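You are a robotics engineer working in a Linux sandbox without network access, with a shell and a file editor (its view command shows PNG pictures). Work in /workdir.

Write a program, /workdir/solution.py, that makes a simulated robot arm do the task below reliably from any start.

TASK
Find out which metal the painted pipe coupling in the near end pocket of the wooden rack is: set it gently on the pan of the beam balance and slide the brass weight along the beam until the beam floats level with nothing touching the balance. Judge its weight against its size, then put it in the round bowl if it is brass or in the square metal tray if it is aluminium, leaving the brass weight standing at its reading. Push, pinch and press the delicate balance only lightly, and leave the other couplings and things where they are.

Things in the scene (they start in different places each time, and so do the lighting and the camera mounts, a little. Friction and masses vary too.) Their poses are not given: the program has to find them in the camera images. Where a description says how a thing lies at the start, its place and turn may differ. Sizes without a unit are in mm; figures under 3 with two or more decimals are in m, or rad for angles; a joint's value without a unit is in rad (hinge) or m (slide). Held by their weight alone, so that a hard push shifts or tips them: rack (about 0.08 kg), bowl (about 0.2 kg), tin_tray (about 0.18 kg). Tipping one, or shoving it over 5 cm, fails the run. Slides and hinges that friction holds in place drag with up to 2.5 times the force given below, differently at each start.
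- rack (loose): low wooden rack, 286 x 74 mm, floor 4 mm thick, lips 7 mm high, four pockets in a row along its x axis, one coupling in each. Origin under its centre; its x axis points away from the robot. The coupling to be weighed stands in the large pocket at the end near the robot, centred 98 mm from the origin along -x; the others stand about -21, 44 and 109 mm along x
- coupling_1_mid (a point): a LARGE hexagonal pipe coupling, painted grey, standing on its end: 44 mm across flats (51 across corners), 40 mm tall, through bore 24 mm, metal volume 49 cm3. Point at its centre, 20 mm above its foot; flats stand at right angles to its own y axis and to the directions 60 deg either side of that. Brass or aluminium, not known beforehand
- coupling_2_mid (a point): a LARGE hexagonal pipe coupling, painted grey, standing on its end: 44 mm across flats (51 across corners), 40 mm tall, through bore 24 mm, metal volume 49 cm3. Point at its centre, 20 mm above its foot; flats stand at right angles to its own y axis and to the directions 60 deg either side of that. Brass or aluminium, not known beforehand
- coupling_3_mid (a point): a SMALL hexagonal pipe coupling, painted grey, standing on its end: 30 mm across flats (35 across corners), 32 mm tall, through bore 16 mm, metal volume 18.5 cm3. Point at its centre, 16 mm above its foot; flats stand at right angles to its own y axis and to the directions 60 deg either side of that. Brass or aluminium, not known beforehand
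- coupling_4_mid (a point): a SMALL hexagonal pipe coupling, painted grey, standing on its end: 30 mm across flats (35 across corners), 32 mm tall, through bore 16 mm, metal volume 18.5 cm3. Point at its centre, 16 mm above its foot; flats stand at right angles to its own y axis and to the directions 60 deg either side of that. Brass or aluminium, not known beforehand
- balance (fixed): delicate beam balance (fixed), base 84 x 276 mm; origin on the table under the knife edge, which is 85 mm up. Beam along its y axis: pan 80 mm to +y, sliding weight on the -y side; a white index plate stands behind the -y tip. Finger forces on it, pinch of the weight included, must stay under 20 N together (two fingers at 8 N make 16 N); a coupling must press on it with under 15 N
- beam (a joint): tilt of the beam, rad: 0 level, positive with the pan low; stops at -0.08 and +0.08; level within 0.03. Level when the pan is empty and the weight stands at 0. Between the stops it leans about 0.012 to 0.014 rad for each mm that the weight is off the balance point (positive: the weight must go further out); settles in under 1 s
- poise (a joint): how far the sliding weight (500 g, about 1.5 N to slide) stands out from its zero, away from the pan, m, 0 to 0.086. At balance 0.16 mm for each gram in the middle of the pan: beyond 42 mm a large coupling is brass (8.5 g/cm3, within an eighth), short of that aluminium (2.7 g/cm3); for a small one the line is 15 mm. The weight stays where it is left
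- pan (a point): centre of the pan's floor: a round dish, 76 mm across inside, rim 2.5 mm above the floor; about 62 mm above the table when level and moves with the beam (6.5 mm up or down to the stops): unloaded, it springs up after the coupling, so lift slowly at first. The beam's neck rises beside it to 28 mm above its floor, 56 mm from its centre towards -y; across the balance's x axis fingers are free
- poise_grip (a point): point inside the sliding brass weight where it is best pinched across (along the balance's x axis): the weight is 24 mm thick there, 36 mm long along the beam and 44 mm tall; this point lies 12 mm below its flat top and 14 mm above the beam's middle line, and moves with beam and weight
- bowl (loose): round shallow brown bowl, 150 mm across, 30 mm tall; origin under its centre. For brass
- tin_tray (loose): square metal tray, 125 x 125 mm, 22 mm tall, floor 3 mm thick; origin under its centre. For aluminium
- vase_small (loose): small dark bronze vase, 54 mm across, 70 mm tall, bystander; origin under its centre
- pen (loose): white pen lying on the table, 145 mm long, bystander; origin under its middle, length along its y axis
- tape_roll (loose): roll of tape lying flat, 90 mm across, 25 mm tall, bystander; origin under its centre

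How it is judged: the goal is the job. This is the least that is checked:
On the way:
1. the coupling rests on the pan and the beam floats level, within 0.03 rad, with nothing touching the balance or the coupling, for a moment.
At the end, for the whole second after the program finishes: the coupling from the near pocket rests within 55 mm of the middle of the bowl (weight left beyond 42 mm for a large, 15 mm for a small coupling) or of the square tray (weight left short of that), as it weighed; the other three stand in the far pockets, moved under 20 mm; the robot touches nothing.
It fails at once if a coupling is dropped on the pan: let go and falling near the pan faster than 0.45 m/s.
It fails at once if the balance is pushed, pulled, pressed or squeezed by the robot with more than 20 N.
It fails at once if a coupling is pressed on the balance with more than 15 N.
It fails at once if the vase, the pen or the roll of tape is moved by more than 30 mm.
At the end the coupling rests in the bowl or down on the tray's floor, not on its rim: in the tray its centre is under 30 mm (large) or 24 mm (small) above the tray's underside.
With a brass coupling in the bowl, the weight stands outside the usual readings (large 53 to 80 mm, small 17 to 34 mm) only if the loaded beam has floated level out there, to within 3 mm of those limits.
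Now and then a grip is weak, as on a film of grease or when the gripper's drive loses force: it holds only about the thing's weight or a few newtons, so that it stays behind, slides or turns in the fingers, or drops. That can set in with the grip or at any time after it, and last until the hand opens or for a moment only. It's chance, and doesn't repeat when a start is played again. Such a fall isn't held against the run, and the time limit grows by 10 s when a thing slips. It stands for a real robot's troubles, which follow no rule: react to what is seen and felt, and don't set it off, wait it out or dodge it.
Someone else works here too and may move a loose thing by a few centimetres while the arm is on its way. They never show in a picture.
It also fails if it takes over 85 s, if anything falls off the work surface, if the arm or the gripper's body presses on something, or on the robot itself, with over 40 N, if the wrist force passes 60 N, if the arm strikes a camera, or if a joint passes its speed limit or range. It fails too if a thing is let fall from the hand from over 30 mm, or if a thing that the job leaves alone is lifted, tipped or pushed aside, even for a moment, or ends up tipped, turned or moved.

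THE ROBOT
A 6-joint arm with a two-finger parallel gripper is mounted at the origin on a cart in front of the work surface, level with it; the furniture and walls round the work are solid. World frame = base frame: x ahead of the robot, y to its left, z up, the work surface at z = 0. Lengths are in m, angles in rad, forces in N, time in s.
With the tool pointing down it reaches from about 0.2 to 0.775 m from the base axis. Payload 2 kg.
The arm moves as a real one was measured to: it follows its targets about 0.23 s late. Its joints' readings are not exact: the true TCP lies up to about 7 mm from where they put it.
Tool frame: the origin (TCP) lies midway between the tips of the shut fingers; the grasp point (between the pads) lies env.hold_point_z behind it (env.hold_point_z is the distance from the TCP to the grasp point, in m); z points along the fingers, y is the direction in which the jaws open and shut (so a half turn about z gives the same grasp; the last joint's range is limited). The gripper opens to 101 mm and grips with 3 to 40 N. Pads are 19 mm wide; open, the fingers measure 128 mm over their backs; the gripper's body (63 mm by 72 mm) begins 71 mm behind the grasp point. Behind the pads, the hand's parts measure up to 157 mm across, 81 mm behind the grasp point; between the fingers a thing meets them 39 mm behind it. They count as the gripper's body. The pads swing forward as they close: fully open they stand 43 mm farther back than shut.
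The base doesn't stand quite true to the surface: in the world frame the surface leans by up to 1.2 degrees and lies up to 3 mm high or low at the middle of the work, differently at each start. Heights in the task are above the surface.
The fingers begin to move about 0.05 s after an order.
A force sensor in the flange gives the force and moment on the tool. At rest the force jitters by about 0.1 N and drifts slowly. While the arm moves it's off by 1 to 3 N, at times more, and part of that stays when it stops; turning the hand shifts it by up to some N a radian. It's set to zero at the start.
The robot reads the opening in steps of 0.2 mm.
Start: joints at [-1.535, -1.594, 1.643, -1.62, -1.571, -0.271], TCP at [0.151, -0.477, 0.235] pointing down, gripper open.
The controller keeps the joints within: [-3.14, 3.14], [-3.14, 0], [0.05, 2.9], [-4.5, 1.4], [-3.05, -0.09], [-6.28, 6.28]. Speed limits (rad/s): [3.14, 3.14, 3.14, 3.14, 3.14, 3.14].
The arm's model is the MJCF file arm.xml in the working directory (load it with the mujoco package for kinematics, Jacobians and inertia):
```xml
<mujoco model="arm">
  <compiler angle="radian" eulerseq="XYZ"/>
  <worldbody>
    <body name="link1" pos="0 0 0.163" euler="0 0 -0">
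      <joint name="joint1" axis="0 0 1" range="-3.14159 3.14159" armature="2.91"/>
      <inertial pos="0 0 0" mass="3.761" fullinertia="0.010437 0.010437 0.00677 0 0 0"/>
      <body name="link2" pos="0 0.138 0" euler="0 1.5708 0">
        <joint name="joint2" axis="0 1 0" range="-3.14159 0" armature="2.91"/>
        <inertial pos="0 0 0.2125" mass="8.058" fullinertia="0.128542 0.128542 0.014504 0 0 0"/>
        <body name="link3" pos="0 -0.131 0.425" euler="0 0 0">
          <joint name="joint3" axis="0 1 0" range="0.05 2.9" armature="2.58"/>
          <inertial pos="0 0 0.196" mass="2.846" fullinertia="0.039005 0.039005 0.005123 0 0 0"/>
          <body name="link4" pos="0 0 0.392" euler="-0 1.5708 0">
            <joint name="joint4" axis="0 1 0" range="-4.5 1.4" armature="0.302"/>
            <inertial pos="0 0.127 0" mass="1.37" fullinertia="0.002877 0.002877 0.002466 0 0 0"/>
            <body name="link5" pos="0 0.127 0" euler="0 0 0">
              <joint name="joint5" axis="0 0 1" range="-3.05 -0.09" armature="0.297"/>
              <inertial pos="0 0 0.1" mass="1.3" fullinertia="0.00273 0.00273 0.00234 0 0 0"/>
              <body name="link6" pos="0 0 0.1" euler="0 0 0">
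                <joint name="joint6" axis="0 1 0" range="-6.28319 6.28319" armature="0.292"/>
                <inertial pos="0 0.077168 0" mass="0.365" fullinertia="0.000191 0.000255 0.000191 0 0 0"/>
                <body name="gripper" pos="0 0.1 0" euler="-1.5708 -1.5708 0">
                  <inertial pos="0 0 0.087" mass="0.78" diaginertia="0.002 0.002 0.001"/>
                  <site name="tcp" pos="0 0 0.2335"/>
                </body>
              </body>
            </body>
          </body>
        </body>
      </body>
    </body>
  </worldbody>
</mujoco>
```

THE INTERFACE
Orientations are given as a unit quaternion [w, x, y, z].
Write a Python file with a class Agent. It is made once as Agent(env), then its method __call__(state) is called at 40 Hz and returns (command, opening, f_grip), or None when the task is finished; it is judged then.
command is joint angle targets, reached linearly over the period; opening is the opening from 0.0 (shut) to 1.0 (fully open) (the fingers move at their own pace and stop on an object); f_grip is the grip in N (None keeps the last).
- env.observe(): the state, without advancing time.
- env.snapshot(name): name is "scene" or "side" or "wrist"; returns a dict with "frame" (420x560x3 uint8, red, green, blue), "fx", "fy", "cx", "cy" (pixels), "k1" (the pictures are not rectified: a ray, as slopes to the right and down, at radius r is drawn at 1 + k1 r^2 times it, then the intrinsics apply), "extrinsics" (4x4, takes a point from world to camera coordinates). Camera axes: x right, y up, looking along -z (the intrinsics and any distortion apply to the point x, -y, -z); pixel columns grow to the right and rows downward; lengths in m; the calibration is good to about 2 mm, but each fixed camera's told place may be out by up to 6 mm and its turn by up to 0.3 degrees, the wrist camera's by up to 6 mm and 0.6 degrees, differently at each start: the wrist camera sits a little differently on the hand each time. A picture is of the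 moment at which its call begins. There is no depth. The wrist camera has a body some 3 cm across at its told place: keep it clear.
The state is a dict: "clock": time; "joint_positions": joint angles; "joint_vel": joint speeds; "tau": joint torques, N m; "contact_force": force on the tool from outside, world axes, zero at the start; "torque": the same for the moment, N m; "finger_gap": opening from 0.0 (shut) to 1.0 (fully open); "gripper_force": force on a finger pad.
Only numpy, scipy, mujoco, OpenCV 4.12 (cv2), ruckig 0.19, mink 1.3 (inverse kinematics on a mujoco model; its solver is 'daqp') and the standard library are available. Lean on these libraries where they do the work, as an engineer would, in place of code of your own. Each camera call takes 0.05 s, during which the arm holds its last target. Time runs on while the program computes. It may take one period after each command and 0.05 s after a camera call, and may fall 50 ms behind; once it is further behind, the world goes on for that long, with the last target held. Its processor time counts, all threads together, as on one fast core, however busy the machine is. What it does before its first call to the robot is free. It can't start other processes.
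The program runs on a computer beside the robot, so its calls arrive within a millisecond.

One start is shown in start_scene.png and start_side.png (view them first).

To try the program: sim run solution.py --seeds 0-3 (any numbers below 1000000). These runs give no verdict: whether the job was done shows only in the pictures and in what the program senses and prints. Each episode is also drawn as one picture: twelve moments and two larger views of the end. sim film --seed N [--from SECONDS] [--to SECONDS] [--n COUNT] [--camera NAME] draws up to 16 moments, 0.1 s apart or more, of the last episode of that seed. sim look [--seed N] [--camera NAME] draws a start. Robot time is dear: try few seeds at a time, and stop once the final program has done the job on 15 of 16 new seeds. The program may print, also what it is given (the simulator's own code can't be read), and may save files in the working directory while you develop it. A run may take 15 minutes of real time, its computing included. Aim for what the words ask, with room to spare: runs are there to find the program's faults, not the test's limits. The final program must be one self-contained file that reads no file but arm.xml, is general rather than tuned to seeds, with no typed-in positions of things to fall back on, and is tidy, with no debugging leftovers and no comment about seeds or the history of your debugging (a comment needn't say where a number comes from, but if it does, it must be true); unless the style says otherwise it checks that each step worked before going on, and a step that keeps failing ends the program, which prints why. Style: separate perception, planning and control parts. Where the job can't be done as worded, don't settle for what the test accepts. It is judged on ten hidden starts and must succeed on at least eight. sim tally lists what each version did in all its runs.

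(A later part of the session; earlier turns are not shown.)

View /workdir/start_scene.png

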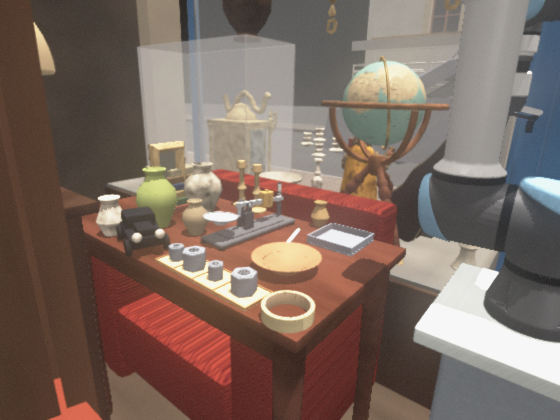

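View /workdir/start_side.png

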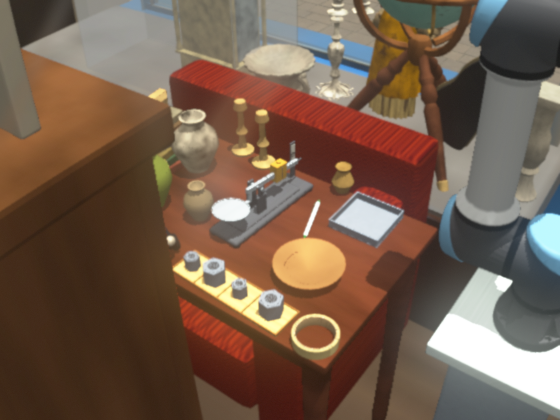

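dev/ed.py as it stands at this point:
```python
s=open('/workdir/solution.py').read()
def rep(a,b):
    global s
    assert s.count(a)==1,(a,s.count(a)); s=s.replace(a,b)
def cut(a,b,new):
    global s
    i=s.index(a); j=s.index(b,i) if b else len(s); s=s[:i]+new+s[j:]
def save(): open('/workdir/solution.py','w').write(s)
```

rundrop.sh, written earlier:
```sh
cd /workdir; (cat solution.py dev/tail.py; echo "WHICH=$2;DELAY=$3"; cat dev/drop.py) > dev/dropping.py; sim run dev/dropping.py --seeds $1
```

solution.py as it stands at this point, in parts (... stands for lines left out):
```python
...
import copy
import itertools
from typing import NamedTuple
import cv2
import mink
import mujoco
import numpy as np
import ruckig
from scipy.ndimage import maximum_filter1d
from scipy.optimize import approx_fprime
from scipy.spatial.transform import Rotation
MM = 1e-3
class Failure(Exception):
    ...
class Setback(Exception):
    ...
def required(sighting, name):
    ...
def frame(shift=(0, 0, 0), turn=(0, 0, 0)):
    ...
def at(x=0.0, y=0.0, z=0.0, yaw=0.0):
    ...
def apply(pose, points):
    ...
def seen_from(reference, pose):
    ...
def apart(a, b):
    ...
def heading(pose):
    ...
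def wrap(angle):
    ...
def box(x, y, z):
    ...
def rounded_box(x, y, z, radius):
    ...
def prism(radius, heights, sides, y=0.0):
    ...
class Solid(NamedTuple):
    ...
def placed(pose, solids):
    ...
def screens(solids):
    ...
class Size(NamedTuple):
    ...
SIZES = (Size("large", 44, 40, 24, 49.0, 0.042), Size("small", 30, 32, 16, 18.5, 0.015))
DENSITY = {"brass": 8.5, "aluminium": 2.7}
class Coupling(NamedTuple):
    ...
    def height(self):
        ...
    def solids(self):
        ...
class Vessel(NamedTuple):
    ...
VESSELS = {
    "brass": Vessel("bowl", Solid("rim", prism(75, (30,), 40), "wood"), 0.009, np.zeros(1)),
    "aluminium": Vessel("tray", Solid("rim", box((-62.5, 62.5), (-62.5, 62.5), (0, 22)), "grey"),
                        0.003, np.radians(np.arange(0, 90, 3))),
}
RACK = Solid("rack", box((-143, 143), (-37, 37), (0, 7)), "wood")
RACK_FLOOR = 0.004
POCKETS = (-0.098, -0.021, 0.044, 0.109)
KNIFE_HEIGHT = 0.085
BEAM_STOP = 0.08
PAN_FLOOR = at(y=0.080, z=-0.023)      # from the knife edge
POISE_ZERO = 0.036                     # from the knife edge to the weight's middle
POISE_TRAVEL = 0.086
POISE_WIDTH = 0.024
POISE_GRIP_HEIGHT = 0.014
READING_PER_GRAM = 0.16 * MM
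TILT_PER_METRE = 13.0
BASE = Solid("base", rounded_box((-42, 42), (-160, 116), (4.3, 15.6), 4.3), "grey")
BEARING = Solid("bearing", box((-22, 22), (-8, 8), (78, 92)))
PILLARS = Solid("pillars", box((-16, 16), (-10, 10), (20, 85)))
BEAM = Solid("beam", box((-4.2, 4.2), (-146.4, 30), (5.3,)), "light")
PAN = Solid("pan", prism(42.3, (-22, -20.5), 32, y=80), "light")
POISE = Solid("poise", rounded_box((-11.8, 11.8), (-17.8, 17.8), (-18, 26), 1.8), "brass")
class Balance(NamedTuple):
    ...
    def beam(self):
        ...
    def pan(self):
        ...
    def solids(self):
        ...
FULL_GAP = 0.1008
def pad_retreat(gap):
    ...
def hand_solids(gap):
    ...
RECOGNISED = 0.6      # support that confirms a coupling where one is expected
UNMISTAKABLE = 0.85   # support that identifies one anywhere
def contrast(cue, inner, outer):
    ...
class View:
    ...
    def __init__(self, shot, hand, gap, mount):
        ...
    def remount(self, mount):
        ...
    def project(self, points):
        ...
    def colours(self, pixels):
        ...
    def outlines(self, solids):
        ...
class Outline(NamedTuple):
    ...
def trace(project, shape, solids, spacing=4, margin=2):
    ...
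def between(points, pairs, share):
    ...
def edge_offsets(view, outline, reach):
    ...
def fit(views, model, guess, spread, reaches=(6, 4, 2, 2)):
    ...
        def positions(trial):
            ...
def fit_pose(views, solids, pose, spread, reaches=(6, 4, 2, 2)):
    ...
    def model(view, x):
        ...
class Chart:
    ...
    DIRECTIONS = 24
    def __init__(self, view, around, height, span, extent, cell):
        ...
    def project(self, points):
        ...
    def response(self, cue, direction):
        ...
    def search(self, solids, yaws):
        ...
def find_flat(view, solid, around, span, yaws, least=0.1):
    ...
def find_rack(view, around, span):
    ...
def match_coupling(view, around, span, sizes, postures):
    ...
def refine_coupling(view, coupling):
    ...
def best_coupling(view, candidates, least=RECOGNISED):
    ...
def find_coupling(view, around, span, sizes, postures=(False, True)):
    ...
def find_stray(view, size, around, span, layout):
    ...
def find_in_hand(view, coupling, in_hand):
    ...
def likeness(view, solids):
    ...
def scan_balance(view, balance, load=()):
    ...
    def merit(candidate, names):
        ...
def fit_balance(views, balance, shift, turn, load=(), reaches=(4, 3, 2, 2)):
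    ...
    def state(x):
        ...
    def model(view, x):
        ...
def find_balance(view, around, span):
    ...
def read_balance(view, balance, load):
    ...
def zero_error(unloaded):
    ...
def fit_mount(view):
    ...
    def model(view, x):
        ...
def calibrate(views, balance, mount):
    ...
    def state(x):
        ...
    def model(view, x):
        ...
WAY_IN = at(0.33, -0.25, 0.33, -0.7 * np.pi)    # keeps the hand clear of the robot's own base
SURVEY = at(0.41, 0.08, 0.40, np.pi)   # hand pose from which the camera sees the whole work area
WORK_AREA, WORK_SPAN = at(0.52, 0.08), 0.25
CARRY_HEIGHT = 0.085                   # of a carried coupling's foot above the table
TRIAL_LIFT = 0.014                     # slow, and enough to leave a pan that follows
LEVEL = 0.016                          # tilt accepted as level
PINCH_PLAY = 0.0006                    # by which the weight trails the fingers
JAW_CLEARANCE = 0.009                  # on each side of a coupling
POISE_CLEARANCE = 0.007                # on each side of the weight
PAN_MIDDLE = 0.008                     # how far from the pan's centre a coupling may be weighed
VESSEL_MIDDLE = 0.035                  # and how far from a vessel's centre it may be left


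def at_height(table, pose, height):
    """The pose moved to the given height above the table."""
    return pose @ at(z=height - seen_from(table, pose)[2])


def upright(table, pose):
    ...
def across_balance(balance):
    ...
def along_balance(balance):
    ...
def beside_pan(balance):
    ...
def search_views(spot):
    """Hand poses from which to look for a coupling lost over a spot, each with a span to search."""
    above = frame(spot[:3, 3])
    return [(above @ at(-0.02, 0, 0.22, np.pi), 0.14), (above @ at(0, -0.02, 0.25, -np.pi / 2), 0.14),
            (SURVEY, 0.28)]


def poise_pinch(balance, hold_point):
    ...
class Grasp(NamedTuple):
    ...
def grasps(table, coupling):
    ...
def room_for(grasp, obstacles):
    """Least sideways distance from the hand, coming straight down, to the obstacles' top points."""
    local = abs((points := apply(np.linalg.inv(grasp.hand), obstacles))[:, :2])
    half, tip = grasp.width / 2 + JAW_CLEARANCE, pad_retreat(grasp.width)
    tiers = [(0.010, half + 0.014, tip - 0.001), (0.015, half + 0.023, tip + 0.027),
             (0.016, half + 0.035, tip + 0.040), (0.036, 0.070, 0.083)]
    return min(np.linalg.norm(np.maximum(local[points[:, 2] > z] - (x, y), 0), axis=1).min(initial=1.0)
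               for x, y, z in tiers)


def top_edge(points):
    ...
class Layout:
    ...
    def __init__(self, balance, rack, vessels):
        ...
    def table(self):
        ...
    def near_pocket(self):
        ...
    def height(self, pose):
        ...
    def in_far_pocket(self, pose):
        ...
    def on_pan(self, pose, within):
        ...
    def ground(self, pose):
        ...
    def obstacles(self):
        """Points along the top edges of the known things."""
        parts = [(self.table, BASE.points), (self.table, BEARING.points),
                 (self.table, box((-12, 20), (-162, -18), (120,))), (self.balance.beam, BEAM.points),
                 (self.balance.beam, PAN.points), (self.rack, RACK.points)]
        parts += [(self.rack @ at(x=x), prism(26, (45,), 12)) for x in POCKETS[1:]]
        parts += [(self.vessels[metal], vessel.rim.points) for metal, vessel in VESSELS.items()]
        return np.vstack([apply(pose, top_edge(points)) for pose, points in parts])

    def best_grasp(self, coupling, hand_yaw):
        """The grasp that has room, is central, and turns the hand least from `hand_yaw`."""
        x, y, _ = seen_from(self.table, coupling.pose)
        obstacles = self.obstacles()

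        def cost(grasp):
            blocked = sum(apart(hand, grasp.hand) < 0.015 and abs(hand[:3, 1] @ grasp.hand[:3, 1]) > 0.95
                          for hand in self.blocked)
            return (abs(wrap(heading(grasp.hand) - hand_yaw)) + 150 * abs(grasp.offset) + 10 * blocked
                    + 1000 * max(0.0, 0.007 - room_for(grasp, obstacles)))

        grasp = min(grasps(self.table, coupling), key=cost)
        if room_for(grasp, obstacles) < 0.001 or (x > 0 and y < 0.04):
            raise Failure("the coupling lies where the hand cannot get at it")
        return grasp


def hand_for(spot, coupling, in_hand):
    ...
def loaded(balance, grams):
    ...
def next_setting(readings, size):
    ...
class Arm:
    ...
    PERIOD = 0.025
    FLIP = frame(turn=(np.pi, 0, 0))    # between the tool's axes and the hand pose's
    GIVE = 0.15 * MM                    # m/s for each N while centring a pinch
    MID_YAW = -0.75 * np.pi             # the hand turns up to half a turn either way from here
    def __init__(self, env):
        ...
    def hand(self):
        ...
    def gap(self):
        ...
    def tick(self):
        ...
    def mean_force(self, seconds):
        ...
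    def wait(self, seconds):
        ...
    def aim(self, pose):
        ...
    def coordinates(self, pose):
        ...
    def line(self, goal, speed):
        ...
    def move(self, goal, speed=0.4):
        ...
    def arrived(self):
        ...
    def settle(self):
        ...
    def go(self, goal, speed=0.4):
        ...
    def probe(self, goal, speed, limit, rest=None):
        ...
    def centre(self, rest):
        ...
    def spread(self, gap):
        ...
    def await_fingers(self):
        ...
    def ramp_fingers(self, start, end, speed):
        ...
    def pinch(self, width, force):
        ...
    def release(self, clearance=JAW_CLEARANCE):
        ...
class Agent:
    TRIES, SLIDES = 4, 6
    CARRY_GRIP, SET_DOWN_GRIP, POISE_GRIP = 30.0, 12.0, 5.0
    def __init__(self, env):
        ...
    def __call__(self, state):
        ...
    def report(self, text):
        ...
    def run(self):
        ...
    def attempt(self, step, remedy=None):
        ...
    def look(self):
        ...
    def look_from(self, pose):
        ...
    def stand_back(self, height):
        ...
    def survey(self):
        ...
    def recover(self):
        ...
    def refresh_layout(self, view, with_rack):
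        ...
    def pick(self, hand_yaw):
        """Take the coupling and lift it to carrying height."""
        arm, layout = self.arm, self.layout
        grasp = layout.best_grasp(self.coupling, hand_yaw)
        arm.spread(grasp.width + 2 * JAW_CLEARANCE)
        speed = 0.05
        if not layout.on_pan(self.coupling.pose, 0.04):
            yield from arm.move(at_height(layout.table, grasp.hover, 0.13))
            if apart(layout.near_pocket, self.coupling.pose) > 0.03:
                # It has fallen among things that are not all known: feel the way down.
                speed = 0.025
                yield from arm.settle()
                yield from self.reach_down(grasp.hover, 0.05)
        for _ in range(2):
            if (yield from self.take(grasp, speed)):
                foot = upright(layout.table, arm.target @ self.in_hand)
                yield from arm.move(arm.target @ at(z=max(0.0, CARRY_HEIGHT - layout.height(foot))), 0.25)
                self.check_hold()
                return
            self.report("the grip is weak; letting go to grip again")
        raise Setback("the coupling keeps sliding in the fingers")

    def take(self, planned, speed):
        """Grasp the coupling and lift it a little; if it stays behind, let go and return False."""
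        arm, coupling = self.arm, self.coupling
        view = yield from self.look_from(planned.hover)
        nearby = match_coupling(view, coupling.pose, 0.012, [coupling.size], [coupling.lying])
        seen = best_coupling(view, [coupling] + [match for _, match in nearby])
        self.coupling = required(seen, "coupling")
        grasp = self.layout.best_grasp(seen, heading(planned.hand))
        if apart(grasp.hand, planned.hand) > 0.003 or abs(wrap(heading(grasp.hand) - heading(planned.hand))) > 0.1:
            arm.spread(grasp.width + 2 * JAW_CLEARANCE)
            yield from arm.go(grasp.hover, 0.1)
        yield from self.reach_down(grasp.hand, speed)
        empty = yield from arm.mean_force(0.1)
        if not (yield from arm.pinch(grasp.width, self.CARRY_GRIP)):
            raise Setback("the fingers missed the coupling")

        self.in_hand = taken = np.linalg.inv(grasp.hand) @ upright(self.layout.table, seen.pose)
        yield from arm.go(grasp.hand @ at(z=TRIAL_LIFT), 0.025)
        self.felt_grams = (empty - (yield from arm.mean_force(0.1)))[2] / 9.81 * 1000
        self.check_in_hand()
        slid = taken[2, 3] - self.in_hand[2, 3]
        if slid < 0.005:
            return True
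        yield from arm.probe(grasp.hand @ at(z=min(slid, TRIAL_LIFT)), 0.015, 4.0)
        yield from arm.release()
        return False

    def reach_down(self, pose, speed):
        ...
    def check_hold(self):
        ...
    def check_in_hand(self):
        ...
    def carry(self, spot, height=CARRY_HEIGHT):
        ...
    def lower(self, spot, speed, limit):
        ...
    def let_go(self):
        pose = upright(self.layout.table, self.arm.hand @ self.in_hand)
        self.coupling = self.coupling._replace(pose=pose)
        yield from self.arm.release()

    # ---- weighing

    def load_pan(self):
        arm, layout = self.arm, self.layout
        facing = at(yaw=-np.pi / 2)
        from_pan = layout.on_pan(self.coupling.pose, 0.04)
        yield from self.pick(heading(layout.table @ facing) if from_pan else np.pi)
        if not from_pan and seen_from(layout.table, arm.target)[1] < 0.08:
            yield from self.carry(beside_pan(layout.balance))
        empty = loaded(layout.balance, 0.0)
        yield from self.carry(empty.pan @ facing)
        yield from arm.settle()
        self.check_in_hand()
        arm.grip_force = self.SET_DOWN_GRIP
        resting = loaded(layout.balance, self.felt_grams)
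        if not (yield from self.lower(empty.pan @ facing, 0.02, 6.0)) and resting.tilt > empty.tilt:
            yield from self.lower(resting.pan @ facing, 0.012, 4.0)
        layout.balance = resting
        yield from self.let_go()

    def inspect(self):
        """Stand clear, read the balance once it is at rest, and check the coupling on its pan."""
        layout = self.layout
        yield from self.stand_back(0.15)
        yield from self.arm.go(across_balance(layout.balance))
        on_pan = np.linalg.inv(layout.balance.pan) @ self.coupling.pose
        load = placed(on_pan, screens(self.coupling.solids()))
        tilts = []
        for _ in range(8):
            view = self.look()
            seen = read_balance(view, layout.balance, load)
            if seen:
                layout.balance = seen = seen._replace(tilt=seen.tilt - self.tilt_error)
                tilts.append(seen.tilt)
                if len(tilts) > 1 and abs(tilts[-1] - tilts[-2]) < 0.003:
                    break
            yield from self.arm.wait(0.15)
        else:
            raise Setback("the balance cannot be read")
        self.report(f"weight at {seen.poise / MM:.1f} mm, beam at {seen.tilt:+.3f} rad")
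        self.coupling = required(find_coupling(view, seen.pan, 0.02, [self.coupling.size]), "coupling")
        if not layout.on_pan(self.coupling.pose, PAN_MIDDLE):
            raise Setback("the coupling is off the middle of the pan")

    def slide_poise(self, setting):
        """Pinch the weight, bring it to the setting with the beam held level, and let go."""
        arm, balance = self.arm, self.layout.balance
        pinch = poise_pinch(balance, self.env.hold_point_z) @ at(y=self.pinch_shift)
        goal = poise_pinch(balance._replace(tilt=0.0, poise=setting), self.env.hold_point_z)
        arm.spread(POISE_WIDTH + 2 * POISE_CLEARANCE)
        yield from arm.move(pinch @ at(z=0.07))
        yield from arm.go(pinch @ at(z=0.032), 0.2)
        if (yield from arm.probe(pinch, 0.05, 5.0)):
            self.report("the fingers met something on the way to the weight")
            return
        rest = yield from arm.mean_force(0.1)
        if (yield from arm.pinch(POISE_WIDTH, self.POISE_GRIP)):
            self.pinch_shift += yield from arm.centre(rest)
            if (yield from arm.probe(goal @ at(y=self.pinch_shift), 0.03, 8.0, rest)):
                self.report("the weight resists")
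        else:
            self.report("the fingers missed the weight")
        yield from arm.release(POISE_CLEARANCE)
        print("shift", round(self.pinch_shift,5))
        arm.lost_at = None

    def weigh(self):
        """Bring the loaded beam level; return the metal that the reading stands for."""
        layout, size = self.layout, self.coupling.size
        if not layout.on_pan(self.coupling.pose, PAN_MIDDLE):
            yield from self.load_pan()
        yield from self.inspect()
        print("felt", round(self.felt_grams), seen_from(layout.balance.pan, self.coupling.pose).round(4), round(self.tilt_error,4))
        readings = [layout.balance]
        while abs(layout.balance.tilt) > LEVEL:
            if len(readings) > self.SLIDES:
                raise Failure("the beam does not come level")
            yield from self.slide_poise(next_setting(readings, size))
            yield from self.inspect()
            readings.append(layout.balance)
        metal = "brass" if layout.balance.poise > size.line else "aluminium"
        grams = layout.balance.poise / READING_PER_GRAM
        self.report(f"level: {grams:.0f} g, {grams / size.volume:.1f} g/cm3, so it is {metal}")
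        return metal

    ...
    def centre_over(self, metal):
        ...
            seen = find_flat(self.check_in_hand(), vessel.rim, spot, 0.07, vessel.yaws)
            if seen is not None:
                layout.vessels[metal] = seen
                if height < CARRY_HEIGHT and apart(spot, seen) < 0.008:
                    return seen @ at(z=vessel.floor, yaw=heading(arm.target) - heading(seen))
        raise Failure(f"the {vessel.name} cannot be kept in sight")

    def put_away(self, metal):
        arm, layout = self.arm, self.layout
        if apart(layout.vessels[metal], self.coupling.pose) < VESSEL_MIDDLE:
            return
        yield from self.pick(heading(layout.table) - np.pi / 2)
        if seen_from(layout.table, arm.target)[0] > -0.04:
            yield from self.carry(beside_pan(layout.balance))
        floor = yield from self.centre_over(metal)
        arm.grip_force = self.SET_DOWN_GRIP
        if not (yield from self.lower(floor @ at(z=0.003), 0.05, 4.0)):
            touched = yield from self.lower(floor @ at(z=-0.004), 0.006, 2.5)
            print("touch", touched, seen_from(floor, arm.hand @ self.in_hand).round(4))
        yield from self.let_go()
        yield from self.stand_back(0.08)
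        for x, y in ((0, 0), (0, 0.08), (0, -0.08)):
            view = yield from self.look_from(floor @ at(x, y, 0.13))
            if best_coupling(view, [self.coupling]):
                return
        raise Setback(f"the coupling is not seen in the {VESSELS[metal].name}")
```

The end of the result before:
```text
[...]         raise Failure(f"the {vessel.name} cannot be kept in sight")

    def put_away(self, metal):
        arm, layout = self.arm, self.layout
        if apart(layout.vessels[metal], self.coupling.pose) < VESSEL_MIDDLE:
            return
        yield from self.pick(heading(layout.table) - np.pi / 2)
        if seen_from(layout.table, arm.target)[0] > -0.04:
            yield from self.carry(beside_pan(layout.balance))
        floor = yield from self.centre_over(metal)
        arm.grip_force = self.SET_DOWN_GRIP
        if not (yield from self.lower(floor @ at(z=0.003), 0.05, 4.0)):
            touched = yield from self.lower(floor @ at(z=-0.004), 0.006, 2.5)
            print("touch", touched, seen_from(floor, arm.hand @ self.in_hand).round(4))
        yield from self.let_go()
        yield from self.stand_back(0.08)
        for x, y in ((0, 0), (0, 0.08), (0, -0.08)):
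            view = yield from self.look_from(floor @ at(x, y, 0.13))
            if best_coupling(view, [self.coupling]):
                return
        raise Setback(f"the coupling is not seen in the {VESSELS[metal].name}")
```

```bash
cd /workdir/dev; python - <<'E'
from ed import *
cut('    def load_pan','    def inspect','''    def load_pan(self):
        arm, layout = self.arm, self.layout
        facing = at(yaw=-np.pi / 2)
        if layout.on_pan(self.coupling.pose, ON_PAN):
            yield from self.pick(heading(layout.table @ facing))
        else:
            yield from self.pick(np.pi)
            yield from self.carry(beside_pan(layout.balance))
            yield from arm.settle()
            self.check_in_hand()
        empty, resting = loaded(layout.balance, 0.0), loaded(layout.balance, self.felt_grams)
        yield from self.carry(empty.pan @ facing)
        yield from arm.settle()
        arm.grip_force = self.SET_DOWN_GRIP
        for _ in range(self.TRIES):
            self.check_in_hand()
            if not (yield from self.lower(empty.pan @ facing, 0.02, 6.0)):
                break
        else:
            raise Failure("something keeps the coupling from reaching the pan")
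        if resting.tilt > empty.tilt:
            yield from self.lower(resting.pan @ facing, 0.015, 5.0)
        layout.balance = resting
        yield from self.let_go()

''')
cut('    def put_away',None,'''    def set_down_in(self, metal):
        arm = self.arm
        for _ in range(self.TRIES):
            floor = yield from self.centre_over(metal)
            arm.grip_force = self.SET_DOWN_GRIP
            if not (yield from self.lower(floor @ at(z=0.003), 0.05, 4.0)):
                yield from self.lower(floor @ at(z=-0.004), 0.006, 2.5)
            if seen_from(floor, arm.hand @ self.in_hand)[2] < 0.008:
                yield from self.let_go()
                return floor
            self.report("the coupling met something above the floor; looking again")
        raise Failure(f"the coupling does not reach the floor of the {VESSELS[metal].name}")

    def put_away(self, metal):
        arm, layout = self.arm, self.layout
        if apart(layout.vessels[metal], self.coupling.pose) < VESSEL_MIDDLE:
            return
        yield from self.pick(heading(layout.table) - np.pi / 2)
        if seen_from(layout.table, arm.target)[0] > -0.04:
            yield from self.carry(beside_pan(layout.balance))
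        floor = yield from self.set_down_in(metal)
        yield from self.stand_back(0.08)
        for aside in (0.0, 0.08, -0.08):    # from the side, the arm's shadow falls elsewhere
            view = yield from self.look_from(floor @ at(y=aside, z=0.13))
            if best_coupling(view, [self.coupling]):
                return
        raise Setback(f"the coupling is not seen in the {VESSELS[metal].name}")
''')
rep('on_pan(self.coupling.pose, 0.04)','on_pan(self.coupling.pose, ON_PAN)')
rep('''PAN_MIDDLE = 0.008                     # how far from the pan's centre a coupling may be weighed
VESSEL_MIDDLE = 0.035                  # and how far from a vessel's centre it may be left
''','''ON_PAN = 0.04                          # how far from the pan's centre a coupling can rest,
PAN_MIDDLE = 0.008                     # how far from it a coupling may be weighed,
VESSEL_MIDDLE = 0.035                  # and how far from a vessel's centre it may be left
''')
rep('''        print("shift", round(self.pinch_shift,5))
''','')
cut('        print("felt"','        readings = [','')
rep('''        if apart(grasp.hand, planned.hand) > 0.003 or abs(wrap(heading(grasp.hand) - heading(planned.hand))) > 0.1:
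''','''        turn = wrap(heading(grasp.hand) - heading(planned.hand))
        if apart(grasp.hand, planned.hand) > 0.003 or abs(turn) > 0.1:
''')
rep('''                foot = upright(layout.table, arm.target @ self.in_hand)
                yield from arm.move(arm.target @ at(z=max(0.0, CARRY_HEIGHT - layout.height(foot))), 0.25)
''','''                lift = max(0.0, CARRY_HEIGHT - layout.height(arm.target @ self.in_hand))
                yield from arm.move(arm.target @ at(z=lift), 0.25)
''')
rep('''    local = abs((points := apply(np.linalg.inv(grasp.hand), obstacles))[:, :2])
''','''    points = apply(np.linalg.inv(grasp.hand), obstacles)
''')
rep('''    tiers = [(0.010''','''    # The hand as stacked blocks: half their sizes in x and y, and the height of their undersides.
    tiers = [(0.010''')
rep('''    return min(np.linalg.norm(np.maximum(local[points[:, 2] > z] - (x, y), 0), axis=1).min(initial=1.0)
               for x, y, z in tiers)
''','''    gaps = np.vstack([np.maximum(abs(points[points[:, 2] > z, :2]) - (x, y), 0) for x, y, z in tiers])
    return np.linalg.norm(gaps, axis=1).min(initial=1.0)
''')
rep('''        parts = [(self.table, BASE.points), (self.table, BEARING.points),
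                 (self.table, box((-12, 20), (-162, -18), (120,))), (self.balance.beam, BEAM.points),
                 (self.balance.beam, PAN.points), (self.rack, RACK.points)]
''','''        weight_and_index = box((-12, 20), (-162, -18), (120,))
        parts = [(self.table, BASE.points), (self.table, BEARING.points), (self.table, weight_and_index),
                 (self.balance.beam, BEAM.points), (self.balance.beam, PAN.points),
                 (self.rack, RACK.points)]
''')
rep('''        x, y, _ = seen_from(self.table, coupling.pose)
        obstacles = self.obstacles()

        def cost(grasp):
            blocked = sum(apart(hand, grasp.hand) < 0.015 and abs(hand[:3, 1] @ grasp.hand[:3, 1]) > 0.95
                          for hand in self.blocked)
''','''        x, y, _ = seen_from(self.table, coupling.pose)
        behind_beam = x > 0 and y < 0.04
        obstacles = self.obstacles()

        def cost(grasp):
            blocked = sum(abs(hand[:3, 1] @ grasp.hand[:3, 1]) > 0.95
                          for hand in self.blocked if apart(hand, grasp.hand) < 0.015)
''')
rep('or (x > 0 and y < 0.04):','or behind_beam:')
rep('''    return [(above @ at(-0.02, 0, 0.22, np.pi), 0.14), (above @ at(0, -0.02, 0.25, -np.pi / 2), 0.14),
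            (SURVEY, 0.28)]''','''    return [(above @ at(-0.02, 0, 0.22, np.pi), 0.14),
            (above @ at(0, -0.02, 0.25, -np.pi / 2), 0.14),
            (SURVEY, 0.28)]''')
save()
E
cd ..; awk 'length>105' solution.py; f(){ bash dev/rundrop.sh $@ | grep -vE "data/|drawn|1 run|printed"; }; f 13 1 0.9;  f 11 4 0.3; f 14 2 0.15; f 6 4 1.0
```

```text
seed 13: ran (28.5 s, 5.1 s of it while the program computed)
  peaks (forces smoothed over 0.04 s; joint_speed as a share of its limit): {'wrist_N': 4.01, 'joint_speed': 0.82}; upsets: ['bowl was moved 32 mm at 6.0 s']
      8.4 s  the coupling is large
     16.1 s  the coupling slipped out of the fingers; trying again
     24.5 s  giving up: the coupling cannot be found
seed 11: ran (76.04 s, 2.59 s of it while the program computed)
  peaks (forces smoothed over 0.04 s; joint_speed as a share of its limit): {'wrist_N': 7.93, 'joint_speed': 0.82}
      8.3 s  the coupling is small
     21.7 s  weight at 41.9 mm, beam at -0.080 rad
     30.6 s  weight at 25.4 mm, beam at -0.024 rad
     38.7 s  weight at 23.5 mm, beam at -0.002 rad
     38.7 s  level: 147 g, 7.9 g/cm3, so it is brass
     46.0 s  the coupling slipped out of the fingers; trying again
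     48.8 s  found it lying 90 mm from where it was last known
     54.8 s  the coupling is not seen; trying again
     58.0 s  found it lying 0 mm from where it was last known
     74.7 s  done: the coupling is in the bowl
seed 14: ran (64.75 s, 1.45 s of it while the program computed)
  peaks (forces smoothed over 0.04 s; joint_speed as a share of its limit): {'wrist_N': 8.56, 'joint_speed': 0.82}
      8.5 s  the coupling is large
     17.9 s  the coupling slipped out of the fingers; trying again
     20.7 s  found it lying 100 mm from where it was last known
     40.1 s  weight at 46.8 mm, beam at +0.080 rad
     48.9 s  weight at 65.9 mm, beam at +0.009 rad
     48.9 s  level: 412 g, 8.4 g/cm3, so it is brass
     63.4 s  done: the coupling is in the bowl
seed 6: ran (52.87 s, 1.52 s of it while the program computed)
  peaks (forces smoothed over 0.04 s; joint_speed as a share of its limit): {'wrist_N': 3.94, 'joint_speed': 0.82}
      8.5 s  the coupling is small
     22.1 s  weight at 42.8 mm, beam at -0.078 rad
     30.7 s  weight at 25.8 mm, beam at -0.078 rad
     39.3 s  weight at 8.4 mm, beam at +0.005 rad
     39.3 s  level: 53 g, 2.8 g/cm3, so it is aluminium
     47.6 s  the coupling slipped out of the fingers; trying again
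     50.5 s  found it lying 45 mm from where it was last known
     50.5 s  giving up: the coupling lies where the hand cannot get at it
```

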